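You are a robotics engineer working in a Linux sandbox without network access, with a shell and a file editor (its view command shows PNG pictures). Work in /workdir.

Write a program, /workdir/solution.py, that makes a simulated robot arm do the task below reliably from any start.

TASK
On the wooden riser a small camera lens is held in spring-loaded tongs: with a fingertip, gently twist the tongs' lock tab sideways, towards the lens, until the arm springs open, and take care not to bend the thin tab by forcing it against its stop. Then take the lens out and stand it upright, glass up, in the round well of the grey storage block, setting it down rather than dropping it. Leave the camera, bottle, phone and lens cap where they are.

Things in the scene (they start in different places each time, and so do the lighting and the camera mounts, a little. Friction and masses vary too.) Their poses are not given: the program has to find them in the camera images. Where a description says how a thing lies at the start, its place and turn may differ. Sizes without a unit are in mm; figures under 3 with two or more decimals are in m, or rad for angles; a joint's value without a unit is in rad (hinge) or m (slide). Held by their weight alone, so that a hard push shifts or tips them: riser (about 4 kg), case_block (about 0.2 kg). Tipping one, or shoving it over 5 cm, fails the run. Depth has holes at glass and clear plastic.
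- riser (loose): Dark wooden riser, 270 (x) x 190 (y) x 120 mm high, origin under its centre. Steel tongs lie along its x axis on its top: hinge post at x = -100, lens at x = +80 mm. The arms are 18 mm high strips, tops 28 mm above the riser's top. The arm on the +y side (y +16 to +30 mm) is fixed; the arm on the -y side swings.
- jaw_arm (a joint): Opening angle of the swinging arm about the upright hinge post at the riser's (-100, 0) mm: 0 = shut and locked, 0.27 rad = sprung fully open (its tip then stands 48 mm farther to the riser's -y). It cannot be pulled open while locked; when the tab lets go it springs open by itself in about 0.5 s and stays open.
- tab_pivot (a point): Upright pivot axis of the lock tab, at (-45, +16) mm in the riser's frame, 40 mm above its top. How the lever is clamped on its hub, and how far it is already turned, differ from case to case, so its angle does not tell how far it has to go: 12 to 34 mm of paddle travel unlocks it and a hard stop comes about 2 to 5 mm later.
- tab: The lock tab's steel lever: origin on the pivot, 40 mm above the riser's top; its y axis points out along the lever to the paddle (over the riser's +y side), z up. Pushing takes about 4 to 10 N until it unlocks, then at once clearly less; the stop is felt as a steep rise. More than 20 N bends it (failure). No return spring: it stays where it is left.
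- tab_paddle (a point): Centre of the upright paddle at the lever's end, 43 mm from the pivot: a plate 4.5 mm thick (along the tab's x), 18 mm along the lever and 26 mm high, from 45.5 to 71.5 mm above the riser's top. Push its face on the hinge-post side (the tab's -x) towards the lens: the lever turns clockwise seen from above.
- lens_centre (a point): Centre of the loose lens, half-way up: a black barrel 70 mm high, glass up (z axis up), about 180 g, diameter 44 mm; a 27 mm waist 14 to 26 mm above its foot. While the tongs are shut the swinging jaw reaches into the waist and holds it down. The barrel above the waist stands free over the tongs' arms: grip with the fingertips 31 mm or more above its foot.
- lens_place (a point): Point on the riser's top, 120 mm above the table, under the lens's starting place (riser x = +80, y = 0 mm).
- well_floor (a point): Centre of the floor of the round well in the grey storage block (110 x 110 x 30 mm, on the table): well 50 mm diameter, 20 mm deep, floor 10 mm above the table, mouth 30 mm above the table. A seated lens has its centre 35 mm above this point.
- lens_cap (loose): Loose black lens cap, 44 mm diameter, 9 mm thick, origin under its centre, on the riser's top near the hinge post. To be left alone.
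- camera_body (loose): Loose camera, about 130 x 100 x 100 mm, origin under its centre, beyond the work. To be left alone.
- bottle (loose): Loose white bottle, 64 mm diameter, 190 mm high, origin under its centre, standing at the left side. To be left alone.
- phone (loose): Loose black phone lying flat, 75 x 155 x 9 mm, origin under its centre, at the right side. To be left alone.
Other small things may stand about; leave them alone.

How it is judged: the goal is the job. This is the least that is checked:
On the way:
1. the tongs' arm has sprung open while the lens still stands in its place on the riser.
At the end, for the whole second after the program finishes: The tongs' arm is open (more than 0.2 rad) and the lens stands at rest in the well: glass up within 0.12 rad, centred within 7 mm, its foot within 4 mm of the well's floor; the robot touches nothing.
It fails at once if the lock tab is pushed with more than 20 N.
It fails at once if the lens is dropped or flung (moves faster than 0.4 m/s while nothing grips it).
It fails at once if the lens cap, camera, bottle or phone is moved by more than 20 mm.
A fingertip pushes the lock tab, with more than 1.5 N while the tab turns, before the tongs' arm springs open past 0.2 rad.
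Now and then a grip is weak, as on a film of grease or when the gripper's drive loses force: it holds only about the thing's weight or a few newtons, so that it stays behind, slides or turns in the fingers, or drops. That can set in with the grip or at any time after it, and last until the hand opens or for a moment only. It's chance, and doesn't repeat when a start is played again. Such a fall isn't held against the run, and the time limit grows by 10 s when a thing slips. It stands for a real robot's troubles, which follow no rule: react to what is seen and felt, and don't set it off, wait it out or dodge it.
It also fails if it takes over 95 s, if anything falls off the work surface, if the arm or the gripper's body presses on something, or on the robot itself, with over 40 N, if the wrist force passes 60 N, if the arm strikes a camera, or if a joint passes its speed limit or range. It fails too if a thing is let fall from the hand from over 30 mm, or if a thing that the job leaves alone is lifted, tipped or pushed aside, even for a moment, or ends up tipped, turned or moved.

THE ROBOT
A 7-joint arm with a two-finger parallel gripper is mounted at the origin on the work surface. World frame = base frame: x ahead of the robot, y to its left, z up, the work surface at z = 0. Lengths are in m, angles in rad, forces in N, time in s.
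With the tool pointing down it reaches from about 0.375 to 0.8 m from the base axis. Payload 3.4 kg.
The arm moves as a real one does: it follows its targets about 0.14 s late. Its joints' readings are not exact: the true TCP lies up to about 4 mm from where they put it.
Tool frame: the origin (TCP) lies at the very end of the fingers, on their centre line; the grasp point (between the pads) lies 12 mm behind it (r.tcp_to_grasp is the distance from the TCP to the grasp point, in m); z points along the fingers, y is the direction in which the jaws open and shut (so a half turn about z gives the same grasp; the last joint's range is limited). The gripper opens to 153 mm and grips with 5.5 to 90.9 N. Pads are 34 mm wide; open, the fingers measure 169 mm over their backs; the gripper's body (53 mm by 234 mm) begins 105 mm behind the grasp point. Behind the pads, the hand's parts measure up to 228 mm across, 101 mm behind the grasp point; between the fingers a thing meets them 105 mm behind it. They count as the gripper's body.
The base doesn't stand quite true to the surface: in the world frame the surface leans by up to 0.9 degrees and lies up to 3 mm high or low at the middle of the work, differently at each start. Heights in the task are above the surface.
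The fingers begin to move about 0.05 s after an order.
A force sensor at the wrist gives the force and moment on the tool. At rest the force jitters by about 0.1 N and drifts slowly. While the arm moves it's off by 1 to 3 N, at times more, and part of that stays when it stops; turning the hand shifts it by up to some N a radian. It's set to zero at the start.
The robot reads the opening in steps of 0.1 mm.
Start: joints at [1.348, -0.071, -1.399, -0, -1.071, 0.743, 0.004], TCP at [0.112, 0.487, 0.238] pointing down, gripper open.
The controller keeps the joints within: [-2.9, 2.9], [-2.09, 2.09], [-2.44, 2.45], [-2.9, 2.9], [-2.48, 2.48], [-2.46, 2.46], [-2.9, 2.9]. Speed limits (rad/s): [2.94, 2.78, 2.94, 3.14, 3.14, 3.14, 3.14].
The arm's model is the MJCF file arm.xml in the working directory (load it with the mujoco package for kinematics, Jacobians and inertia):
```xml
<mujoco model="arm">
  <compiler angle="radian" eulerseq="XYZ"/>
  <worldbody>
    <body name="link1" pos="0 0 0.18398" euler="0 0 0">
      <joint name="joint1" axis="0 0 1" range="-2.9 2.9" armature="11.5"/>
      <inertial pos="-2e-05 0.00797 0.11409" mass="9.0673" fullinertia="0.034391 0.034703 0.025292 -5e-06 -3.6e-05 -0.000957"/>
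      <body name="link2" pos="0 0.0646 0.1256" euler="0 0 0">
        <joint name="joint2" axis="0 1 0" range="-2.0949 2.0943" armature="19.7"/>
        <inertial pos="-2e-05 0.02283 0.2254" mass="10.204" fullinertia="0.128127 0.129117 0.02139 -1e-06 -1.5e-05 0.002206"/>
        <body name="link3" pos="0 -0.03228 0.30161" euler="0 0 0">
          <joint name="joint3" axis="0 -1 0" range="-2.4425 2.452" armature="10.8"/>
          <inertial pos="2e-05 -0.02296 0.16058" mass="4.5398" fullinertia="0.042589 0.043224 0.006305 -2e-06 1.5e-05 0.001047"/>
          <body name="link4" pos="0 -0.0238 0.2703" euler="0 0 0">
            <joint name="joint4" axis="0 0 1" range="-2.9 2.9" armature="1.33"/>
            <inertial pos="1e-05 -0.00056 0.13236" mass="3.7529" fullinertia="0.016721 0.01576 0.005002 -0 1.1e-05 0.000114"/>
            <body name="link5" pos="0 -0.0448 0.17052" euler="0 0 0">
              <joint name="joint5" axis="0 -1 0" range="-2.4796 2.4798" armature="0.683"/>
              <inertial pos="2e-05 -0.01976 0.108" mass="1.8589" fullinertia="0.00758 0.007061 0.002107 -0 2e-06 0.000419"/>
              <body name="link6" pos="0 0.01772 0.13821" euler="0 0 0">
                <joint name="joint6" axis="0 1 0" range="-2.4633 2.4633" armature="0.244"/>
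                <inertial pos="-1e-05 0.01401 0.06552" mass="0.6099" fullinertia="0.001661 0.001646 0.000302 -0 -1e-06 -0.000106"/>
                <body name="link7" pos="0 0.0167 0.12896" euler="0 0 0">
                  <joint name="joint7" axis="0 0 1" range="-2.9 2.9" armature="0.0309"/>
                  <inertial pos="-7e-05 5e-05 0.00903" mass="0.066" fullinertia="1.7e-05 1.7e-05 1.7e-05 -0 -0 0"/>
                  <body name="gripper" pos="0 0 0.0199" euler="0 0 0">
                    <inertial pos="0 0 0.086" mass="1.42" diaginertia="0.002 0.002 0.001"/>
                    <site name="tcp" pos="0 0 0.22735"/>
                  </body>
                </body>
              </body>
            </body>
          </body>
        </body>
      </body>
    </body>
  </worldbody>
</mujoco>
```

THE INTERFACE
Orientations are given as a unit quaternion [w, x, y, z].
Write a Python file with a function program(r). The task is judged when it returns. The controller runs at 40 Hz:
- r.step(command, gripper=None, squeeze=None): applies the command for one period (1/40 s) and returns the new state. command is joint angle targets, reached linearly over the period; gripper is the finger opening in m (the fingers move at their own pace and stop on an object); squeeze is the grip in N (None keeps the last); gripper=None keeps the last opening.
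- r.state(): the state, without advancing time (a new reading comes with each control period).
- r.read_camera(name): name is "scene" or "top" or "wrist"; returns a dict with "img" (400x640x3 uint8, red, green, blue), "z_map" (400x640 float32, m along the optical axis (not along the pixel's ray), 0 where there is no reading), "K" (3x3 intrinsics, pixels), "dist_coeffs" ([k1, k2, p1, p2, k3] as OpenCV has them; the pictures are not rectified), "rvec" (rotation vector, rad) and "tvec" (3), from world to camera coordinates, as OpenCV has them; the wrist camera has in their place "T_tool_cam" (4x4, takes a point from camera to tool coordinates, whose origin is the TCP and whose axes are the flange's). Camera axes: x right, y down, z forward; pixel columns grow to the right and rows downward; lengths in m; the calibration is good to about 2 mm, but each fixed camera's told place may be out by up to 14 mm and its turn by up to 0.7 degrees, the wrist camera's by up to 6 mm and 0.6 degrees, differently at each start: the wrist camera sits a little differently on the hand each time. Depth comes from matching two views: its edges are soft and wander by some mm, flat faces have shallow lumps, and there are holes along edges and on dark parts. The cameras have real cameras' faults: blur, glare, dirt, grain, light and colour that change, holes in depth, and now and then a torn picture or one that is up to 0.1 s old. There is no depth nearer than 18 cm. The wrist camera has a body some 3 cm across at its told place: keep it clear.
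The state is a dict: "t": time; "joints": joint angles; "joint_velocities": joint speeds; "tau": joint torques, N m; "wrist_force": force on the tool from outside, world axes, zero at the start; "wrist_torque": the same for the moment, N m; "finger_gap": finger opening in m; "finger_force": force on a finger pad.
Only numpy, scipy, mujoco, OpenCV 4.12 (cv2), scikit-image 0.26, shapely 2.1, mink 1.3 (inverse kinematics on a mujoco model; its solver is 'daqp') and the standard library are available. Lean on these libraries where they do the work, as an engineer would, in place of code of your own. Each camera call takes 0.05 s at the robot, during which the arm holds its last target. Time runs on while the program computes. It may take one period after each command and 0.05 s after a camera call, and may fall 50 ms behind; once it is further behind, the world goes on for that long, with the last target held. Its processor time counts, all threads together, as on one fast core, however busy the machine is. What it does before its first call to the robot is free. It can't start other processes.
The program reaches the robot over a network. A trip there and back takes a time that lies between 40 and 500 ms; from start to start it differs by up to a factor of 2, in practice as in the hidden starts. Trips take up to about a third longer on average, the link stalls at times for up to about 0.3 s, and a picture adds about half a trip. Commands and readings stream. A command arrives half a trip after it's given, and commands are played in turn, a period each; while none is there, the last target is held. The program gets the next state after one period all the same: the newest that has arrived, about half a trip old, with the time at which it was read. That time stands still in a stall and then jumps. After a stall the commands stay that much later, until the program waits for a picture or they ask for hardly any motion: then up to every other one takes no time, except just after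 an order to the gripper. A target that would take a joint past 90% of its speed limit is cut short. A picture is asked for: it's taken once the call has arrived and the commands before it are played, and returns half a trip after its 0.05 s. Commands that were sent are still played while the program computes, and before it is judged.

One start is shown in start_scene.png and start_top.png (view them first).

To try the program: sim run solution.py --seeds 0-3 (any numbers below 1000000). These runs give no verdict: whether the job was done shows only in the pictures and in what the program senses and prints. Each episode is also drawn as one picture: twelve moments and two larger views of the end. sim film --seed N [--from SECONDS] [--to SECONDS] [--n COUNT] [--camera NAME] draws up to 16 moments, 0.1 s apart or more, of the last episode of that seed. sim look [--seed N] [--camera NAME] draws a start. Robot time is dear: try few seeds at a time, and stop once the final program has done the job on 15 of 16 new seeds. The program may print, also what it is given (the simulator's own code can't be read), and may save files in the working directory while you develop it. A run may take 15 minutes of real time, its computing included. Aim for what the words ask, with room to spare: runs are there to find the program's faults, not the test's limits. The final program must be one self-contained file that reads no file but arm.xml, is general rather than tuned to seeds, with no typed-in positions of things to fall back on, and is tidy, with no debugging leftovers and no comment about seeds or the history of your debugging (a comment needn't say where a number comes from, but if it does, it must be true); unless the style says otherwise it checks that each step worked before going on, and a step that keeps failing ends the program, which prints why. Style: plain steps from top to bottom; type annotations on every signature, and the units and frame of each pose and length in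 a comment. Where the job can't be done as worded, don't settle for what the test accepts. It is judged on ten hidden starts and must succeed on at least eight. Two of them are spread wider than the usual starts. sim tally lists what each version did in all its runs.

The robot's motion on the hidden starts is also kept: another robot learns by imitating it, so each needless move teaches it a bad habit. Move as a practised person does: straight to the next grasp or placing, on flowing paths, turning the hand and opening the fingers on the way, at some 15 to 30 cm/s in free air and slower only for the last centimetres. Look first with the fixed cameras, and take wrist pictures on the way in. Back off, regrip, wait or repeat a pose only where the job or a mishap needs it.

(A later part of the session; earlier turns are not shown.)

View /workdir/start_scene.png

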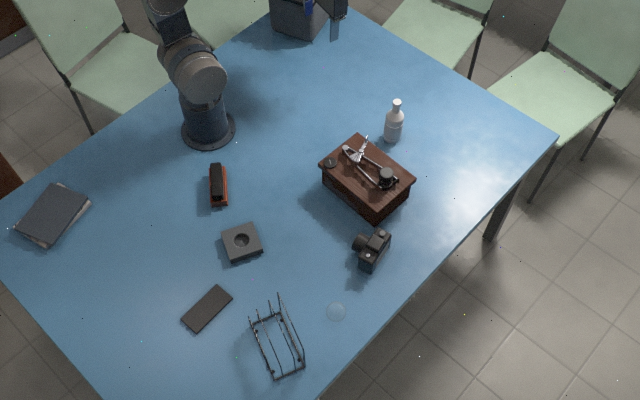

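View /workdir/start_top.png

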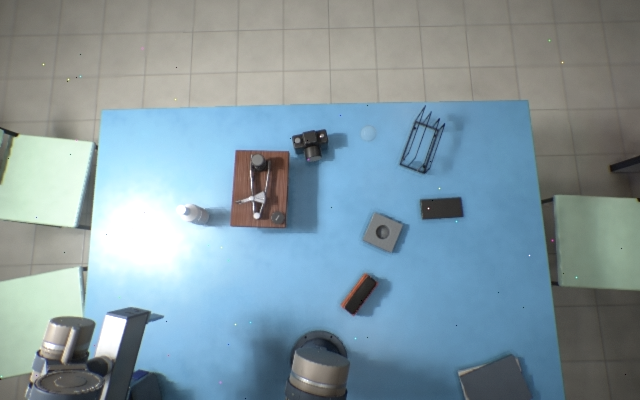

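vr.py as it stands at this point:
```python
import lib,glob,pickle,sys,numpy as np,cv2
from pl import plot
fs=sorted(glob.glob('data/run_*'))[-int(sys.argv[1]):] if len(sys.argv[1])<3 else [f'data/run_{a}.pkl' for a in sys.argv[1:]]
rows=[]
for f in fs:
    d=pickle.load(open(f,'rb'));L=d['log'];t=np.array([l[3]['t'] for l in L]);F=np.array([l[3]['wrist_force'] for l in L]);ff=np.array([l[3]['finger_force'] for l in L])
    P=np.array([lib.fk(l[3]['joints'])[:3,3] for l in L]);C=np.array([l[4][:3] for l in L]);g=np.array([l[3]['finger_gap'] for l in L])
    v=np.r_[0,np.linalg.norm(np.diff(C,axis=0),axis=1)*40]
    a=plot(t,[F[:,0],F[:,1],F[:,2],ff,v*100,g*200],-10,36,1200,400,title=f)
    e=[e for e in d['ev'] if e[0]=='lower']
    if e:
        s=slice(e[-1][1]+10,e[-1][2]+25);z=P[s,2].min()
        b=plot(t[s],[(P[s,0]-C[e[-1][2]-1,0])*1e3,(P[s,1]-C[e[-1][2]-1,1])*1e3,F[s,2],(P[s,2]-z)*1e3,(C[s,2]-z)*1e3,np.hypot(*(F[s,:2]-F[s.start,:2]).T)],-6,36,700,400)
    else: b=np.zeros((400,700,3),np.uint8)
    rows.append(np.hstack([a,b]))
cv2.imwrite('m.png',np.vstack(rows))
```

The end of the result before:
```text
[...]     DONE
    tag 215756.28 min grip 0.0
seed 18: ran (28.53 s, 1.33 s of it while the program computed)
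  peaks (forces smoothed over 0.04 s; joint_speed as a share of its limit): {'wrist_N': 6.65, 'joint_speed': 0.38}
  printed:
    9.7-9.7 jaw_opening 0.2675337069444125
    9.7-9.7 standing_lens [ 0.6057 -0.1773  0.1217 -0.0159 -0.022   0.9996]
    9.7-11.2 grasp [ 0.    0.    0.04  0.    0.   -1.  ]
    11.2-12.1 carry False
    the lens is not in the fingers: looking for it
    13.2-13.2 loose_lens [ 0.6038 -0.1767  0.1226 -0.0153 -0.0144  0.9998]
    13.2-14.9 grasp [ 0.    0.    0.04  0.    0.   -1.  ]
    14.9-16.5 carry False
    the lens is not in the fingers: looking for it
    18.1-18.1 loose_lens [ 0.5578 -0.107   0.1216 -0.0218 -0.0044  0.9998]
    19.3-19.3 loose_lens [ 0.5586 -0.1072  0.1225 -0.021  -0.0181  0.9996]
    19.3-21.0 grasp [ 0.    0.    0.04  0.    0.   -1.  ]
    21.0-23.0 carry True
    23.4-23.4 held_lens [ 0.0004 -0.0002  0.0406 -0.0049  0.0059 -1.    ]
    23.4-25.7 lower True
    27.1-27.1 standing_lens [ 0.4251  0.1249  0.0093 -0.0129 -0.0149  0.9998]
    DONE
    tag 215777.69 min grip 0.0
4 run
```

```bash
cd /workdir; python - <<'E'
import pickle,numpy as np,glob
np.set_printoptions(precision=2,suppress=True,linewidth=200)
for f in sorted(glob.glob('data/run_*'))[-12:]:
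    d=pickle.load(open(f,'rb'));Q=np.array([l[0] for l in d['log']]);V=abs(np.diff(Q,axis=0))*40;i=V.max(1).argmax();print(f,V.max(0),d['log'][i][3]['t'],Q[i],d['log'][i][4])
E
python vr.py 215749.57 215752.44 215490.78 215450.16; ls -t pics | head -4
```

View /workdir/m.png

```bash
cd /workdir; sim film --seed 5 --from 16.5 --to 28 --n 16 --camera scene
```

```text
data/run_215453.83.pkl [0.62 0.33 0.36 0.   0.11 0.29 1.68] 9.8417 [ 0.17  0.06 -1.29 -0.   -1.08  0.71 -0.25] [ 0.53  0.09  0.23 -1.14  0.  ]
data/run_215458.87.pkl [0.63 0.43 0.47 0.   0.14 0.31 1.26] 7.7333 [ 0.24  0.03 -1.33  0.   -1.07  0.71 -0.62] [ 0.52  0.12  0.22 -0.71  0.  ]
data/run_215482.35.pkl [0.9  0.75 0.86 0.   0.27 0.36 0.95] 9.5667 [-0.51  0.13 -1.22  0.   -1.03  0.76 -1.6 ] [ 0.49 -0.28  0.23 -0.48  0.  ]
data/run_215486.30.pkl [0.8  0.78 0.83 0.   0.27 0.33 1.14] 4.175 [-0.21 -0.25 -1.56 -0.   -1.05  0.78 -2.23] [ 0.44 -0.09  0.24  0.46  0.  ]
data/run_215490.78.pkl [0.59 0.34 0.35 0.   0.1  0.29 1.66] 9.6 [ 0.23  0.1  -1.24 -0.   -1.09  0.71 -0.25] [ 0.54  0.12  0.23 -1.1   0.  ]
data/run_215520.08.pkl [0.75 0.78 0.89 0.   0.28 0.38 0.86] 8.1833 [-0.21  0.18 -1.17  0.   -1.01  0.78 -1.78] [ 0.57 -0.12  0.23 -0.    0.  ]
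data/run_215650.06.pkl [0.79 0.71 0.88 0.   0.27 0.45 0.8 ] 8.65 [-0.43  0.41 -0.91  0.   -1.01  0.82 -1.46] [ 0.59 -0.27  0.23 -0.54  0.  ]
data/run_215662.72.pkl [0.7  0.85 1.09 0.48 0.39 0.61 1.52] 17.3583 [ 0.21 -0.03 -1.5  -0.04 -1.08  0.61 -1.28] [ 0.5   0.08  0.17 -0.09  0.04]
data/run_215749.57.pkl [1.72 1.06 1.13 2.1  0.77 1.27 3.73] 18.075 [ 0.48 -0.64 -2.28 -0.37 -1.06 -0.06  0.69] [ 0.52  0.09  0.09 -1.65 -0.6 ]
data/run_215752.44.pkl [0.73 0.94 1.09 0.75 0.39 0.62 2.14] 18.7083 [ 0.38 -0.42 -1.96 -0.2  -1.07  0.24  0.61] [ 0.5   0.09  0.13 -1.78 -0.35]
data/run_215756.28.pkl [0.71 0.87 0.71 0.75 0.15 0.59 2.13] 17.9833 [-0.13 -0.37 -1.94 -0.2  -1.07  0.21  0.59] [ 0.49 -0.16  0.12 -2.27 -0.36]
data/run_215777.69.pkl [0.76 0.7  0.82 0.   0.25 0.36 1.33] 8.8667 [-0.25  0.16 -1.18  0.   -1.03  0.76 -1.42] [ 0.56 -0.14  0.23 -0.4   0.  ]
film_40_18.png
film_40_17.png
film_40_16.png
film_40_5.png
```

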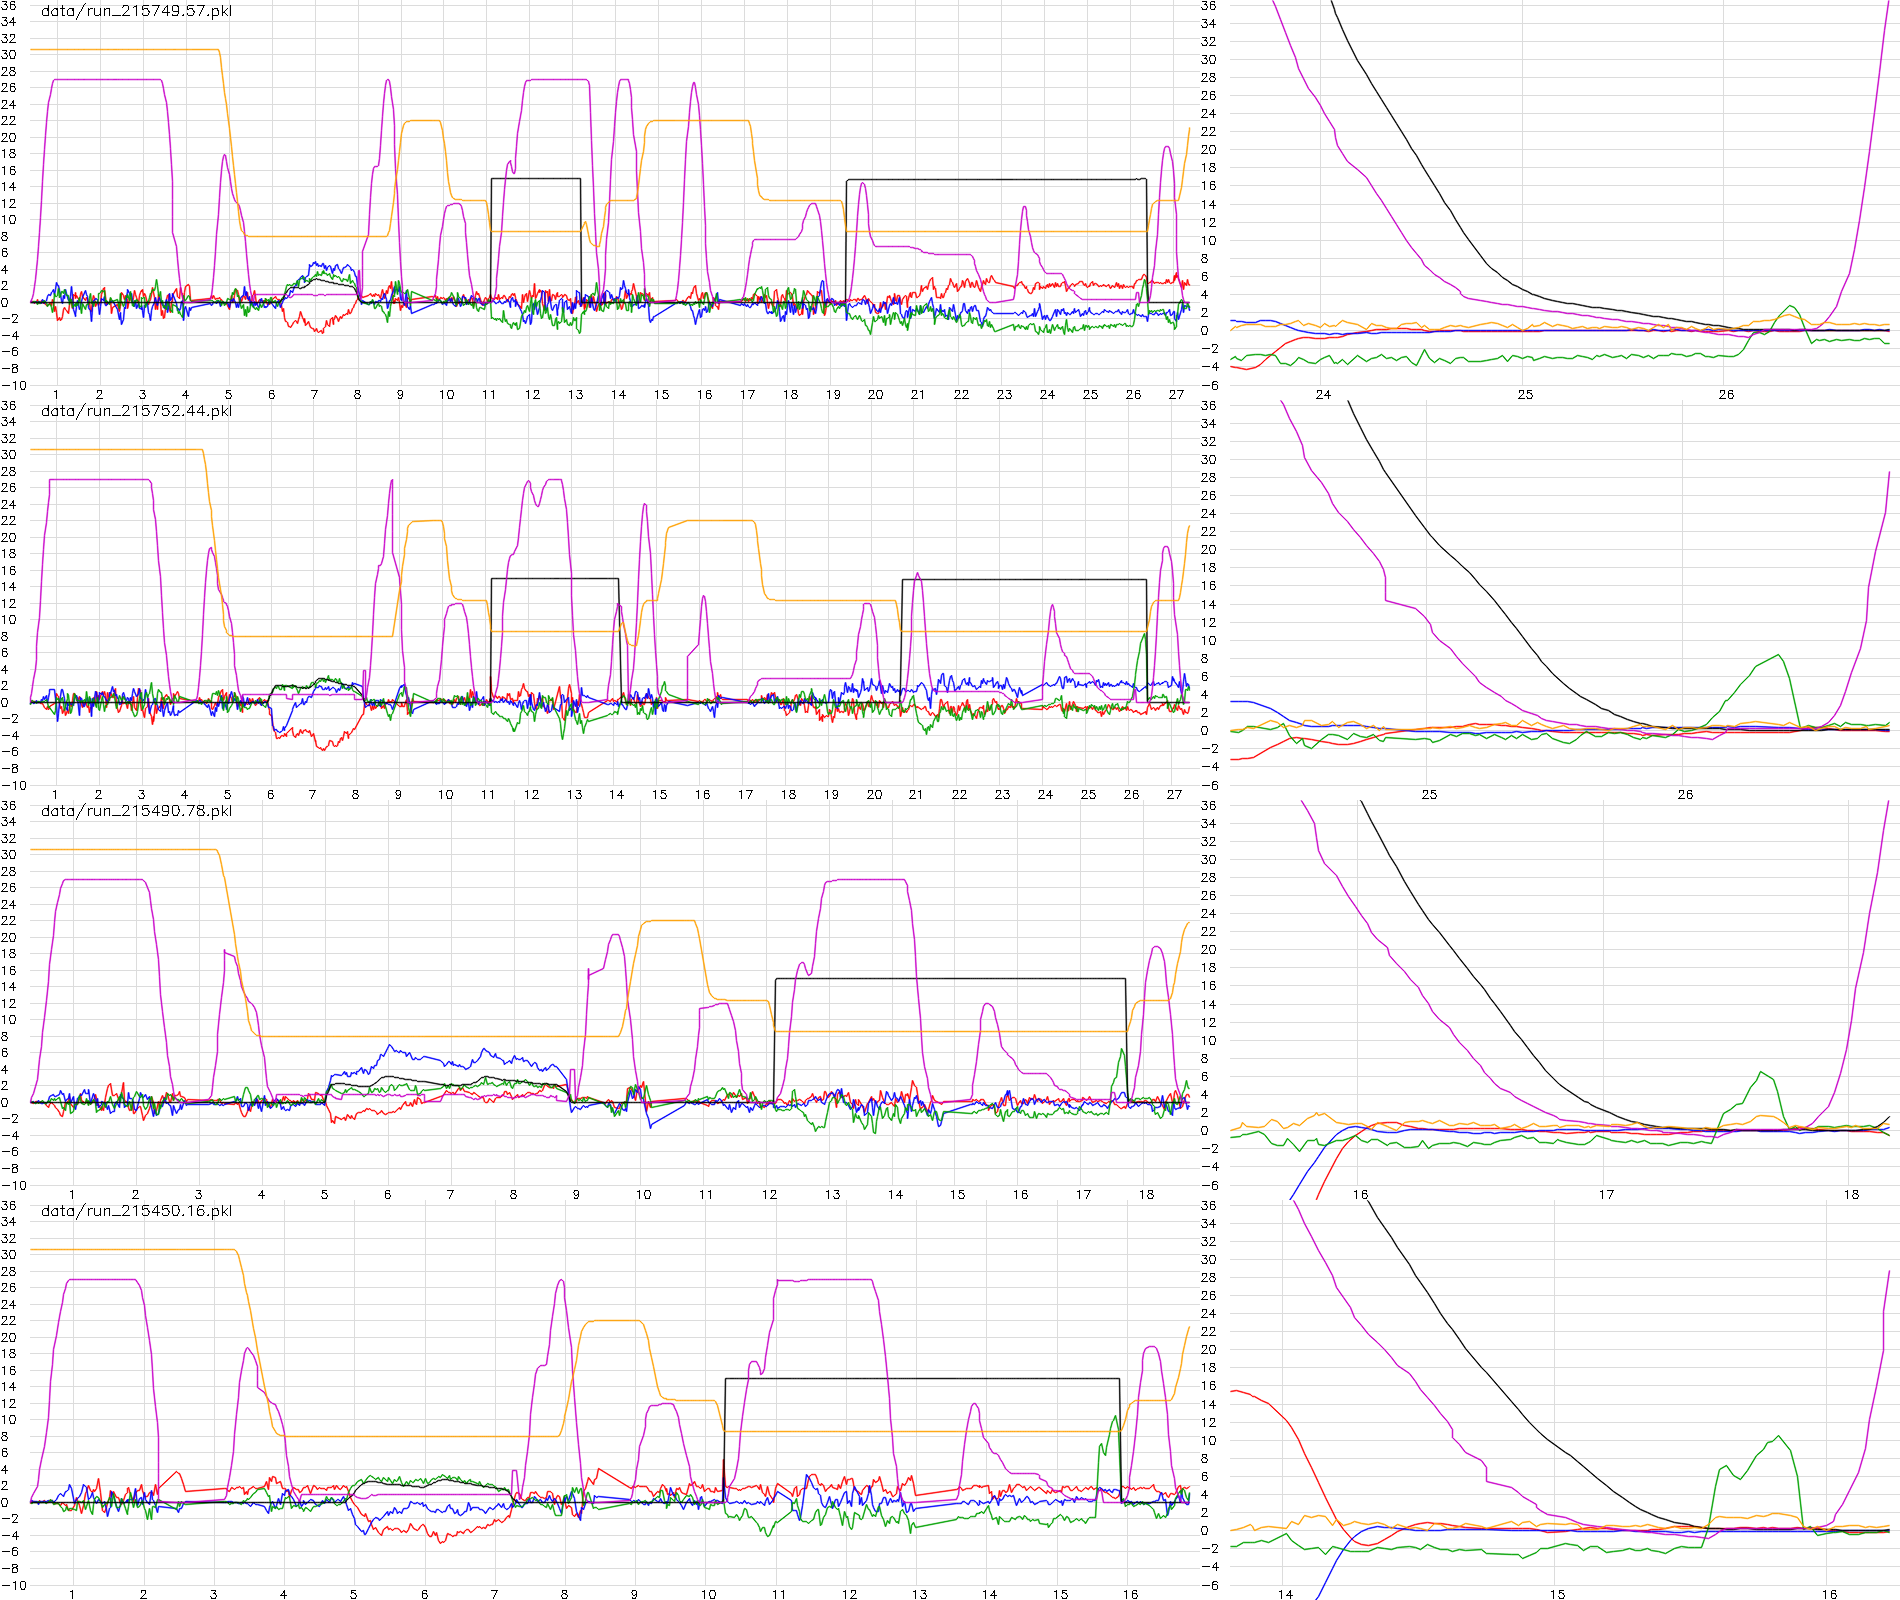

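```text
picture: /workdir/pics/part_1_5.png
```

View /workdir/pics/part_1_5.png

```bash
cd /workdir; sed -n '/^# -* the steps/,$p' solution.py
```

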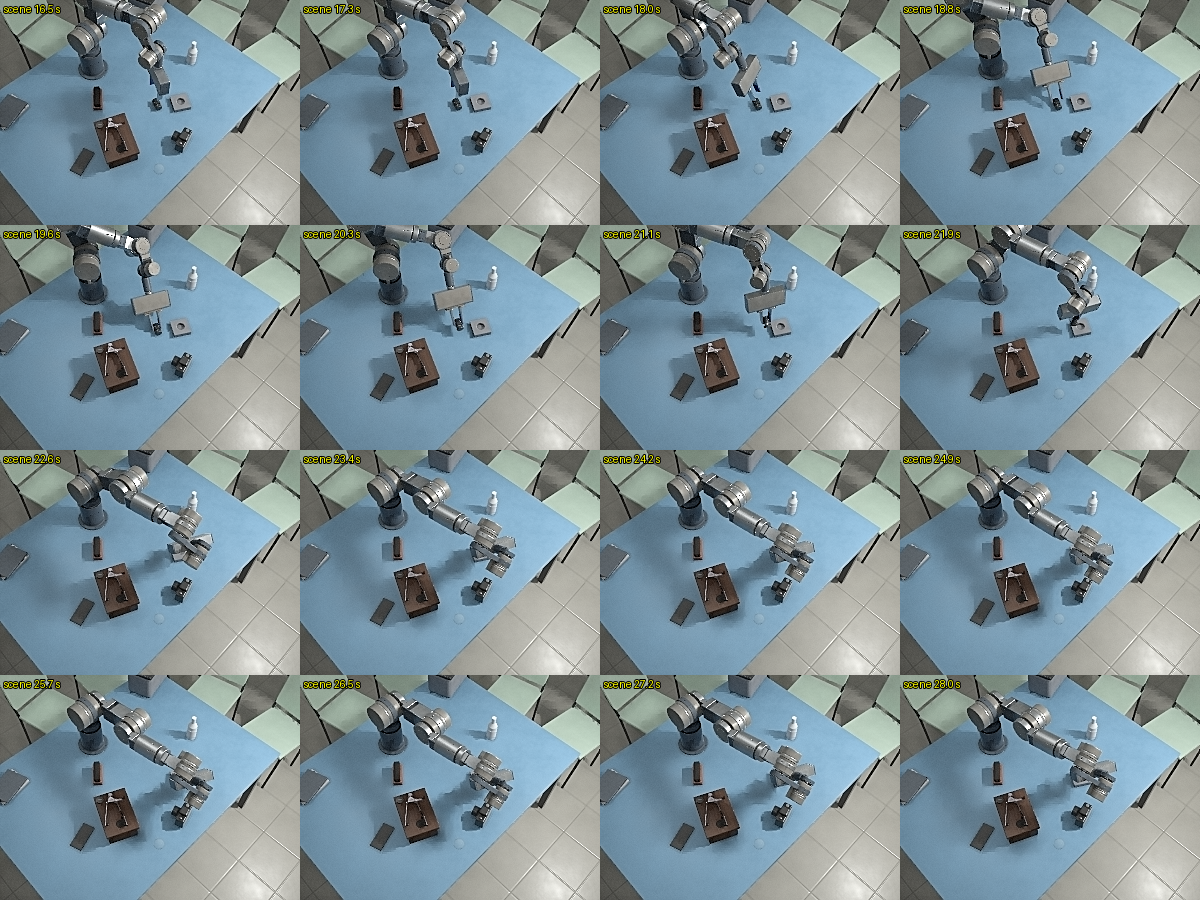

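```text
# ---------------------------------------------------------------- the steps

def opener(arm: Arm, clear: float) -> Callable[[], bool]:
    """A watch for Arm.glide that opens the fingers for a picture once the TCP is above clear (m, world z)."""
    def watch() -> bool:
        if arm.pose[2] > clear:
            arm.gap = LOOK_GAP
        return False
    return watch


def find_tab(arm: Arm, scene: HeightMap, riser: Face) -> tuple[Face, float]:
    """Go over the tab; gives the riser's exact pose and the lever's angle (rad, riser frame)."""
    over = np.r_[riser.point(np.array([-0.04, 0.035]), 0.15), riser.pose[2], 0]
    if not arm.can_reach(over):
        raise Failure("the tab is out of reach")
    arm.glide(route(arm.pose, over, scene, hand_points(arm.gap)), rounding=0.3)
    for _ in range(TRIES):
        view = arm.look(calibrate=True)
        fitted = fit_face(view, riser, riser_outline)
        angle = None if fitted is None else lever_angle(view, fitted)
        if angle is not None and arm.camera_error.any():
            return fitted, angle
    raise Failure("the wrist camera doesn't show the riser, its tab and the fingertips clearly")


def push_tab(arm: Arm, riser: Face, angle: float) -> None:
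    """Turn the lever, now at angle (rad, riser frame), with one pad until it is felt to let go."""
    standoff = 0.006  # m, from the pad to the paddle before the push
    longest = 0.048  # m, travel of the paddle's outer edge that unlocks any tab
    lead = 0.0045  # m, the most that the target may run ahead of the hand, however late the link is

    def pad_pose(travel: float, outward: float = 0.0) -> Array:
        """Hand pose with the pad on the paddle's outer edge after travel (m) along its arc.

        The pad leads the lever's turn a little so that only this edge, with the best leverage, touches.
        """
        lever = angle - travel / PADDLE_REACH
        yaw = lever - np.pi / 2 - 0.15
        xy = (PIVOT + (PADDLE_REACH - 0.002 + outward) * heading(lever)
              - PADDLE_THICKNESS / 2 * heading(lever - np.pi / 2) + PUSH_GAP / 2 * heading(yaw))
        return np.r_[riser.point(xy, PUSH_HEIGHT), riser.pose[2] + yaw, 0]

    travel, outward = -standoff, 0.0
    arm.gap, arm.squeeze = PUSH_GAP, SQUEEZE
    arm.glide([(raised(pad_pose(travel), 0.045), FAST * 0.7), (pad_pose(travel), NEAR)], rounding=0.2)

    forces: list[float] = []  # N, on the pad since it met the paddle
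    rest = arm.state["wrist_force"]  # N, world: the sensor's reading with nothing touched
    while travel < longest:
        force = 2 * arm.state["finger_force"]  # the reading is the mean of the two pads
        if forces or force > 1.5:
            forces.append(force)
        else:
            rest = 0.8 * rest + 0.2 * arm.state["wrist_force"]
        felt = arm.state["wrist_force"] - rest
        let_go = len(forces) > 20 and force < 0.45 * np.median(forces[-20:])
        if let_go or force > PUSH_LIMIT or np.linalg.norm(felt) > PUSH_LIMIT + 3:
            break
        lever = riser.pose[2] + angle - travel / PADDLE_REACH
        if forces:  # yield along the lever, so that the pad doesn't drag the riser
            outward = np.clip(outward + 0.0002 * DT * (felt[:2] @ heading(lever)), -0.004, 0.004)
        ahead = (arm.pose[:2] - arm.measured()[:2, 3]) @ heading(lever - np.pi / 2)
        travel += PUSH_SPEED * DT * np.clip((lead - ahead) / 0.001, 0, 1)
        arm.step(pad_pose(travel, outward))
    for back in (0.001, 0.002, 0.003):
        arm.step(pad_pose(travel - back, outward))


def unlock(arm: Arm, riser: Face, angle: float) -> tuple[Face, View]:
    """Push the tab until the tongs are seen open; ends over the lens, with the view from there."""
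    for _ in range(TRIES):
        push_tab(arm, riser, angle)
        clear = riser.point(PIVOT, 0.078)[2]  # m, world z above the paddle and the lens
        over = np.r_[riser.point(LENS_PLACE - [0.008, 0], 0.115), riser.pose[2], 0]
        arm.glide([(raised(arm.pose, 0.045), FAST * 0.7), (over, FAST)], opener(arm, clear), rounding=0.2)
        for _ in range(TRIES):
            view = arm.look()
            fitted = fit_face(view, riser, riser_outline)
            opening = None if fitted is None else jaw_opening(view, fitted)
            if opening is not None:
                break
        else:
            raise Failure("the tongs' arm can't be seen")
        riser = fitted
        if opening > 0.2:
            return riser, view
        print(f"the tongs are open by only {opening:.2f} rad: pushing again")
        angle = lever_angle(view, riser)
        if angle is None:
            raise Failure("the tongs are still shut and the tab can't be seen")
    raise Failure("the tongs stay shut")


def grasp(arm: Arm, scene: HeightMap, lens: Lens) -> Lens | None:
    """Grip the lens (world); gives its pose in the tool frame, or None if the fingers meet nothing.

    A fallen lens is gripped with the hand leaning half-way, so that it can be turned upright.
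    """
    tilt = np.arccos(lens.axis[2].clip(-1, 1))
    if tilt > 2.0:
        raise Failure("the lens has landed glass down, and the hand can't turn it over")
    if tilt < 0.12:
        lens = Lens(lens.foot + GRASP_HEIGHT * (lens.axis - UP), UP)
        choices = [[(arm.pose[3] + change, 0.0) for change in np.radians(np.arange(-180, 180, 15))]]
    else:
        yaw = np.arctan2(lens.axis[1], lens.axis[0]) + np.pi / 2
        choices = [[(yaw + np.pi * (2 * laps + (side < 0)), -side * share * tilt) for laps in (-2, -1, 0, 1)]
                   for side in (1, -1) for share in (0.5, 0.4, 0.6, 0.3)]
    for angles in choices:
        options = []
        for yaw, pitch in angles:
            fingers = hand_frame(np.r_[0, 0, 0, yaw, pitch])[:3, 2]
            options.append([np.r_[lens.foot + GRASP_HEIGHT * lens.axis + GRASP_DEPTH * fingers, yaw, pitch]])
        found = nearest_free(arm, scene, options, hand_points(GRASP_GAP))
        if found is not None:
            break
    else:
        raise Failure("there is no room for the hand where the lens lies")

    pose = found[0]
    arm.gap, arm.squeeze = GRASP_GAP, SQUEEZE
    over = raised(pose, 0.055)
    near = abs(over - arm.pose).max() < 0.04
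    legs = [(over, NEAR)] if near else route(arm.pose, over, scene, hand_points(GRASP_GAP))
    arm.glide(legs + [(pose, NEAR)], rounding=0.2)
    arm.gap, arm.held_at = SHUT_GAP, pose[:3]
    arm.hold(1.5, until=lambda: arm.state["finger_force"] > SQUEEZE / 2 or is_empty(arm))
    if abs(arm.state["finger_gap"] - 2 * LENS_RADIUS) > 0.005:
        return None
    return lens.moved(np.linalg.inv(hand_frame(pose)))


def is_empty(arm: Arm) -> bool:
    """Whether the fingers have shut past the lens's width."""
    return arm.state["finger_gap"] < SHUT_GAP + 0.005


def grip_lost(arm: Arm) -> bool:
    """Watch the grip: squeeze harder if it slackens; if the lens is gone, open the hand and say so."""
    if arm.state["finger_force"] < SQUEEZE / 2:
        arm.squeeze = FIRM_SQUEEZE
    if arm.state["finger_force"] > 1.0:
        arm.held_at = arm.measured()[:3, 3]
    if is_empty(arm):
        arm.gap = GRASP_GAP
    return arm.gap == GRASP_GAP


def seat_pose(held: Lens, floor: Array, yaw: float) -> Array:
    """Hand pose at yaw (rad) that stands the held lens (tool) upright on floor (m, world)."""
    pitch = np.arctan2(held.axis[0], -held.axis[2])
    pose = np.r_[0, 0, 0, yaw, pitch if abs(pitch) > 0.03 else 0.0]
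    pose[:3] = floor - transform(hand_frame(pose), held.foot)
    return pose


def carry(arm: Arm, scene: HeightMap, block: Face, held: Lens) -> bool:
    """Bring the held lens (tool) to where the wrist camera sees the well past it. False if lost."""
    floor = block.point(np.zeros(2), -WELL_DEPTH)
    options = []
    for yaw in arm.pose[3] + np.radians(np.arange(-270, 271, 15)):
        seat = seat_pose(held, floor, yaw)
        aside = max(0.0, 0.025 - 0.12 * seat[4]) * heading(yaw - np.pi / 2)  # m, world
        options.append([seat + np.r_[aside, WELL_DEPTH + 0.05, 0, 0], raised(seat, 0.004)])
    found = nearest_free(arm, scene, options, hand_points(GRASP_GAP))
    if found is None:
        raise Failure("there is no room for the hand at the well")
    return arm.glide(route(arm.pose, found[0], scene, hand_points(2 * LENS_RADIUS, held)), lambda: grip_lost(arm))


def lower(arm: Arm, seat: Array) -> bool:
    """Lower the lens to the hand pose seat until it is felt to stand. False if lost or stopped short."""
    profile = [(WELL_DEPTH + 0.022, NEAR), (WELL_DEPTH + 0.006, 0.06), (0.005, 0.035),
               (0.001, 0.015), (-0.004, 0.003)]  # (m above the seat, m/s on the way there)
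    rest = arm.state["wrist_force"][2]  # N, world z: the sensor's reading with the lens hanging
    for pose in arm.plan([(raised(seat, height), speed) for height, speed in profile], rounding=0.15):
        arm.step(pose)
        if grip_lost(arm):
            return False
        height = arm.measured()[2, 3] - seat[2]  # m, of the lens's foot above the well's floor
        felt = arm.state["wrist_force"][2] - rest
        if felt > (5.0 if height > 0.003 else 1.5):
            for eased in np.linspace(arm.pose, raised(seat, height), 4)[1:]:
                arm.step(eased)
            return bool(height < 0.004)
        rest += 0.05 * felt
    return True


def place(arm: Arm, scene: HeightMap, block: Face, held: Lens) -> bool:
    """Stand the held lens (tool) in the well and let go; updates block. False if the lens is lost."""
    for _ in range(TRIES + 1):
        if not carry(arm, scene, block, held):
            return False
        for _ in range(TRIES):
            view = arm.look()
            if grip_lost(arm):
                return False
            fitted, seen = fit_face(view, block, block_outline), held_lens(view, held)
            if fitted is not None and seen is not None:
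                break
        if fitted is None:
            raise Failure("the wrist camera doesn't show the well clearly")
        block.pose, block.plane = fitted.pose, fitted.plane
        held = held if seen is None else seen
        seat = seat_pose(held, block.point(np.zeros(2), -WELL_DEPTH), arm.pose[3])
        if abs(seat[4] - arm.pose[4]) > 0.2:
            print("the lens has turned in the fingers: righting it")
            continue
        if lower(arm, seat):
            arm.gap = GRASP_GAP
            arm.hold(1.0, until=lambda: arm.state["finger_gap"] > 2 * LENS_RADIUS + 0.002)
            return True
        if grip_lost(arm):
            return False
        print("the lens stopped short of the well's floor: lifting it to look again")
    raise Failure("the lens won't go into the well")


def withdraw(arm: Arm, block: Face) -> Lens | None:
    """Lift the open hand off the lens; gives the lens (world) if it is seen standing in the well."""
    floor = block.point(np.zeros(2), -WELL_DEPTH)
    arm.glide([(raised(arm.pose, 0.085), FAST * 0.7)], opener(arm, floor[2] + LENS_LENGTH + 0.015), rounding=0.2)
    for _ in range(2):
        lens = standing_lens(arm.look(), floor)
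        if lens is not None:
            return lens
    return None


def likely_spots(arm: Arm, scene: HeightMap) -> Iterator[Array]:
    """Where (m, world) to look for a lost lens: where it was last held, then at anything new."""
    lost_at = arm.held_at
    yield lost_at
    for camera, spread in (("top", 3), ("scene", 11), ("top", 3)):
        points = fixed_cloud(arm.robot, camera)
        points[:, 2] += level(scene.table - fit_plane(points, (0.03, 0.015, 0.008)), points)
        if camera == "top":
            points[:, :2] += scene.corner - MAP_CORNER
        points = points[points[:, 2] < arm.pose[2] - 0.02]
        spots = [np.median(group, axis=0) for group in new_things(points, scene, spread, 50)]
        yield from sorted(spots, key=lambda spot: np.linalg.norm(spot - lost_at))[:2]
    yield lost_at


def look_at(arm: Arm, scene: HeightMap, spot: Array) -> View | None:
    """Go over spot (m, world) and take a wrist picture. None if it is out of reach."""
    ground = spot[2] - scene.above(spot[None], 7)[0]  # m, world z of what is under the spot
    for height in (max(ground + 0.09, 0.17), 0.27):
        options = [[np.r_[spot[:2] + 0.015 * heading(yaw - np.pi / 2), height, yaw, 0]]
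                   for yaw in arm.pose[3] + np.radians(np.arange(-180, 180, 30))]
        found = nearest_free(arm, scene, options, hand_points(LOOK_GAP))
        if found is None:
            continue
        if abs(found[0] - arm.pose).max() > 0.02:
            arm.glide(route(arm.pose, found[0], scene, hand_points(LOOK_GAP)), opener(arm, height - 0.02))
        arm.gap = LOOK_GAP
        return arm.look()
    return None


def search(arm: Arm, scene: HeightMap) -> tuple[Lens, View]:
    """Find a lost lens; gives it (world), at rest and seen from close by, and that view."""
    arm.gap = GRASP_GAP
    for spot in likely_spots(arm, scene):
        previous = None
        for _ in range(8):
            view = look_at(arm, scene, spot)
            lens = None if view is None else loose_lens(view, scene)
            if lens is None:
                break
            centre = lens.foot + LENS_LENGTH / 2 * lens.axis
            stands_here = lens.axis[2] > np.cos(0.12) and np.linalg.norm((centre - spot)[:2]) < 0.03
            if stands_here or (previous is not None and np.linalg.norm(lens.foot - previous.foot) < 0.004):
                return lens, view
            previous, spot = lens, centre
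    raise Failure("the lens slipped from the fingers and can't be found at rest within reach")


def do_job(arm: Arm) -> None:
    """The whole job, step by step."""
    # 1. Find the riser and the block with the fixed cameras.
    scene, rough, block = survey(arm)

    # 2. Measure the riser and its tab from close by; that also shows the fixed camera's error.
    riser, angle = find_tab(arm, scene, rough)
    shift = riser.pose[:2] - rough.pose[:2]  # m, world
    scene.corner, scene.table = scene.corner + shift, riser.plane - [0, 0, RISER_HEIGHT]
    block = Face(block.pose + np.r_[shift, 0], scene.table + [0, 0, BLOCK_HEIGHT])

    # 3. Push the tab until the tongs spring open.
    riser, view = unlock(arm, riser, angle)

    # 4. Measure the lens, and map the opened tongs without it.
    foot = riser.point(LENS_PLACE)
    lens = standing_lens(view, foot) or standing_lens(arm.look(), foot)
    scene = scene.adding(view.points[riser_outline(riser.local(view.points)[:, :2]) < 0])
    around_lens = np.linalg.norm(scene.centres() - foot[:2], axis=-1) < 0.05
    scene.heights[around_lens] = scene.heights[around_lens].clip(None, RISER_HEIGHT + 0.028)

    # 5. Take the lens to the well; if it slips on the way, find it and take it again.
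    obstacles = scene
    for _ in range(TRIES + 1):
        if lens is None:
            lens, view = search(arm, scene)
            obstacles = scene.adding(view.points[lens.distance(view.points) > 0.015])
        if is_seated(lens, block):
            return
        held = grasp(arm, obstacles, lens)
        if held is not None and place(arm, scene, block, held):
            lens = withdraw(arm, block)
        else:
            print("the lens is not in the fingers: looking for it")
            lens = None
    if lens is None or not is_seated(lens, block):
        raise Failure("the lens keeps slipping or won't stand in the well")


def is_seated(lens: Lens, block: Face) -> bool:
    """Whether the lens (world) stands glass up on the floor of the block's well."""
    x, y, z = block.local(lens.foot[None])[0]
    return bool(np.hypot(x, y) < 0.012 and abs(z + WELL_DEPTH) < 0.006 and lens.axis[2] > np.cos(0.12))


def program(r: Any) -> None:
    """Entry point: r is the robot."""
    arm = Arm(r)
    try:
        do_job(arm)
        print("done: the tongs are open and the lens stands in the well")
    except Failure as failure:
        print(f"stopped: {failure}")
```

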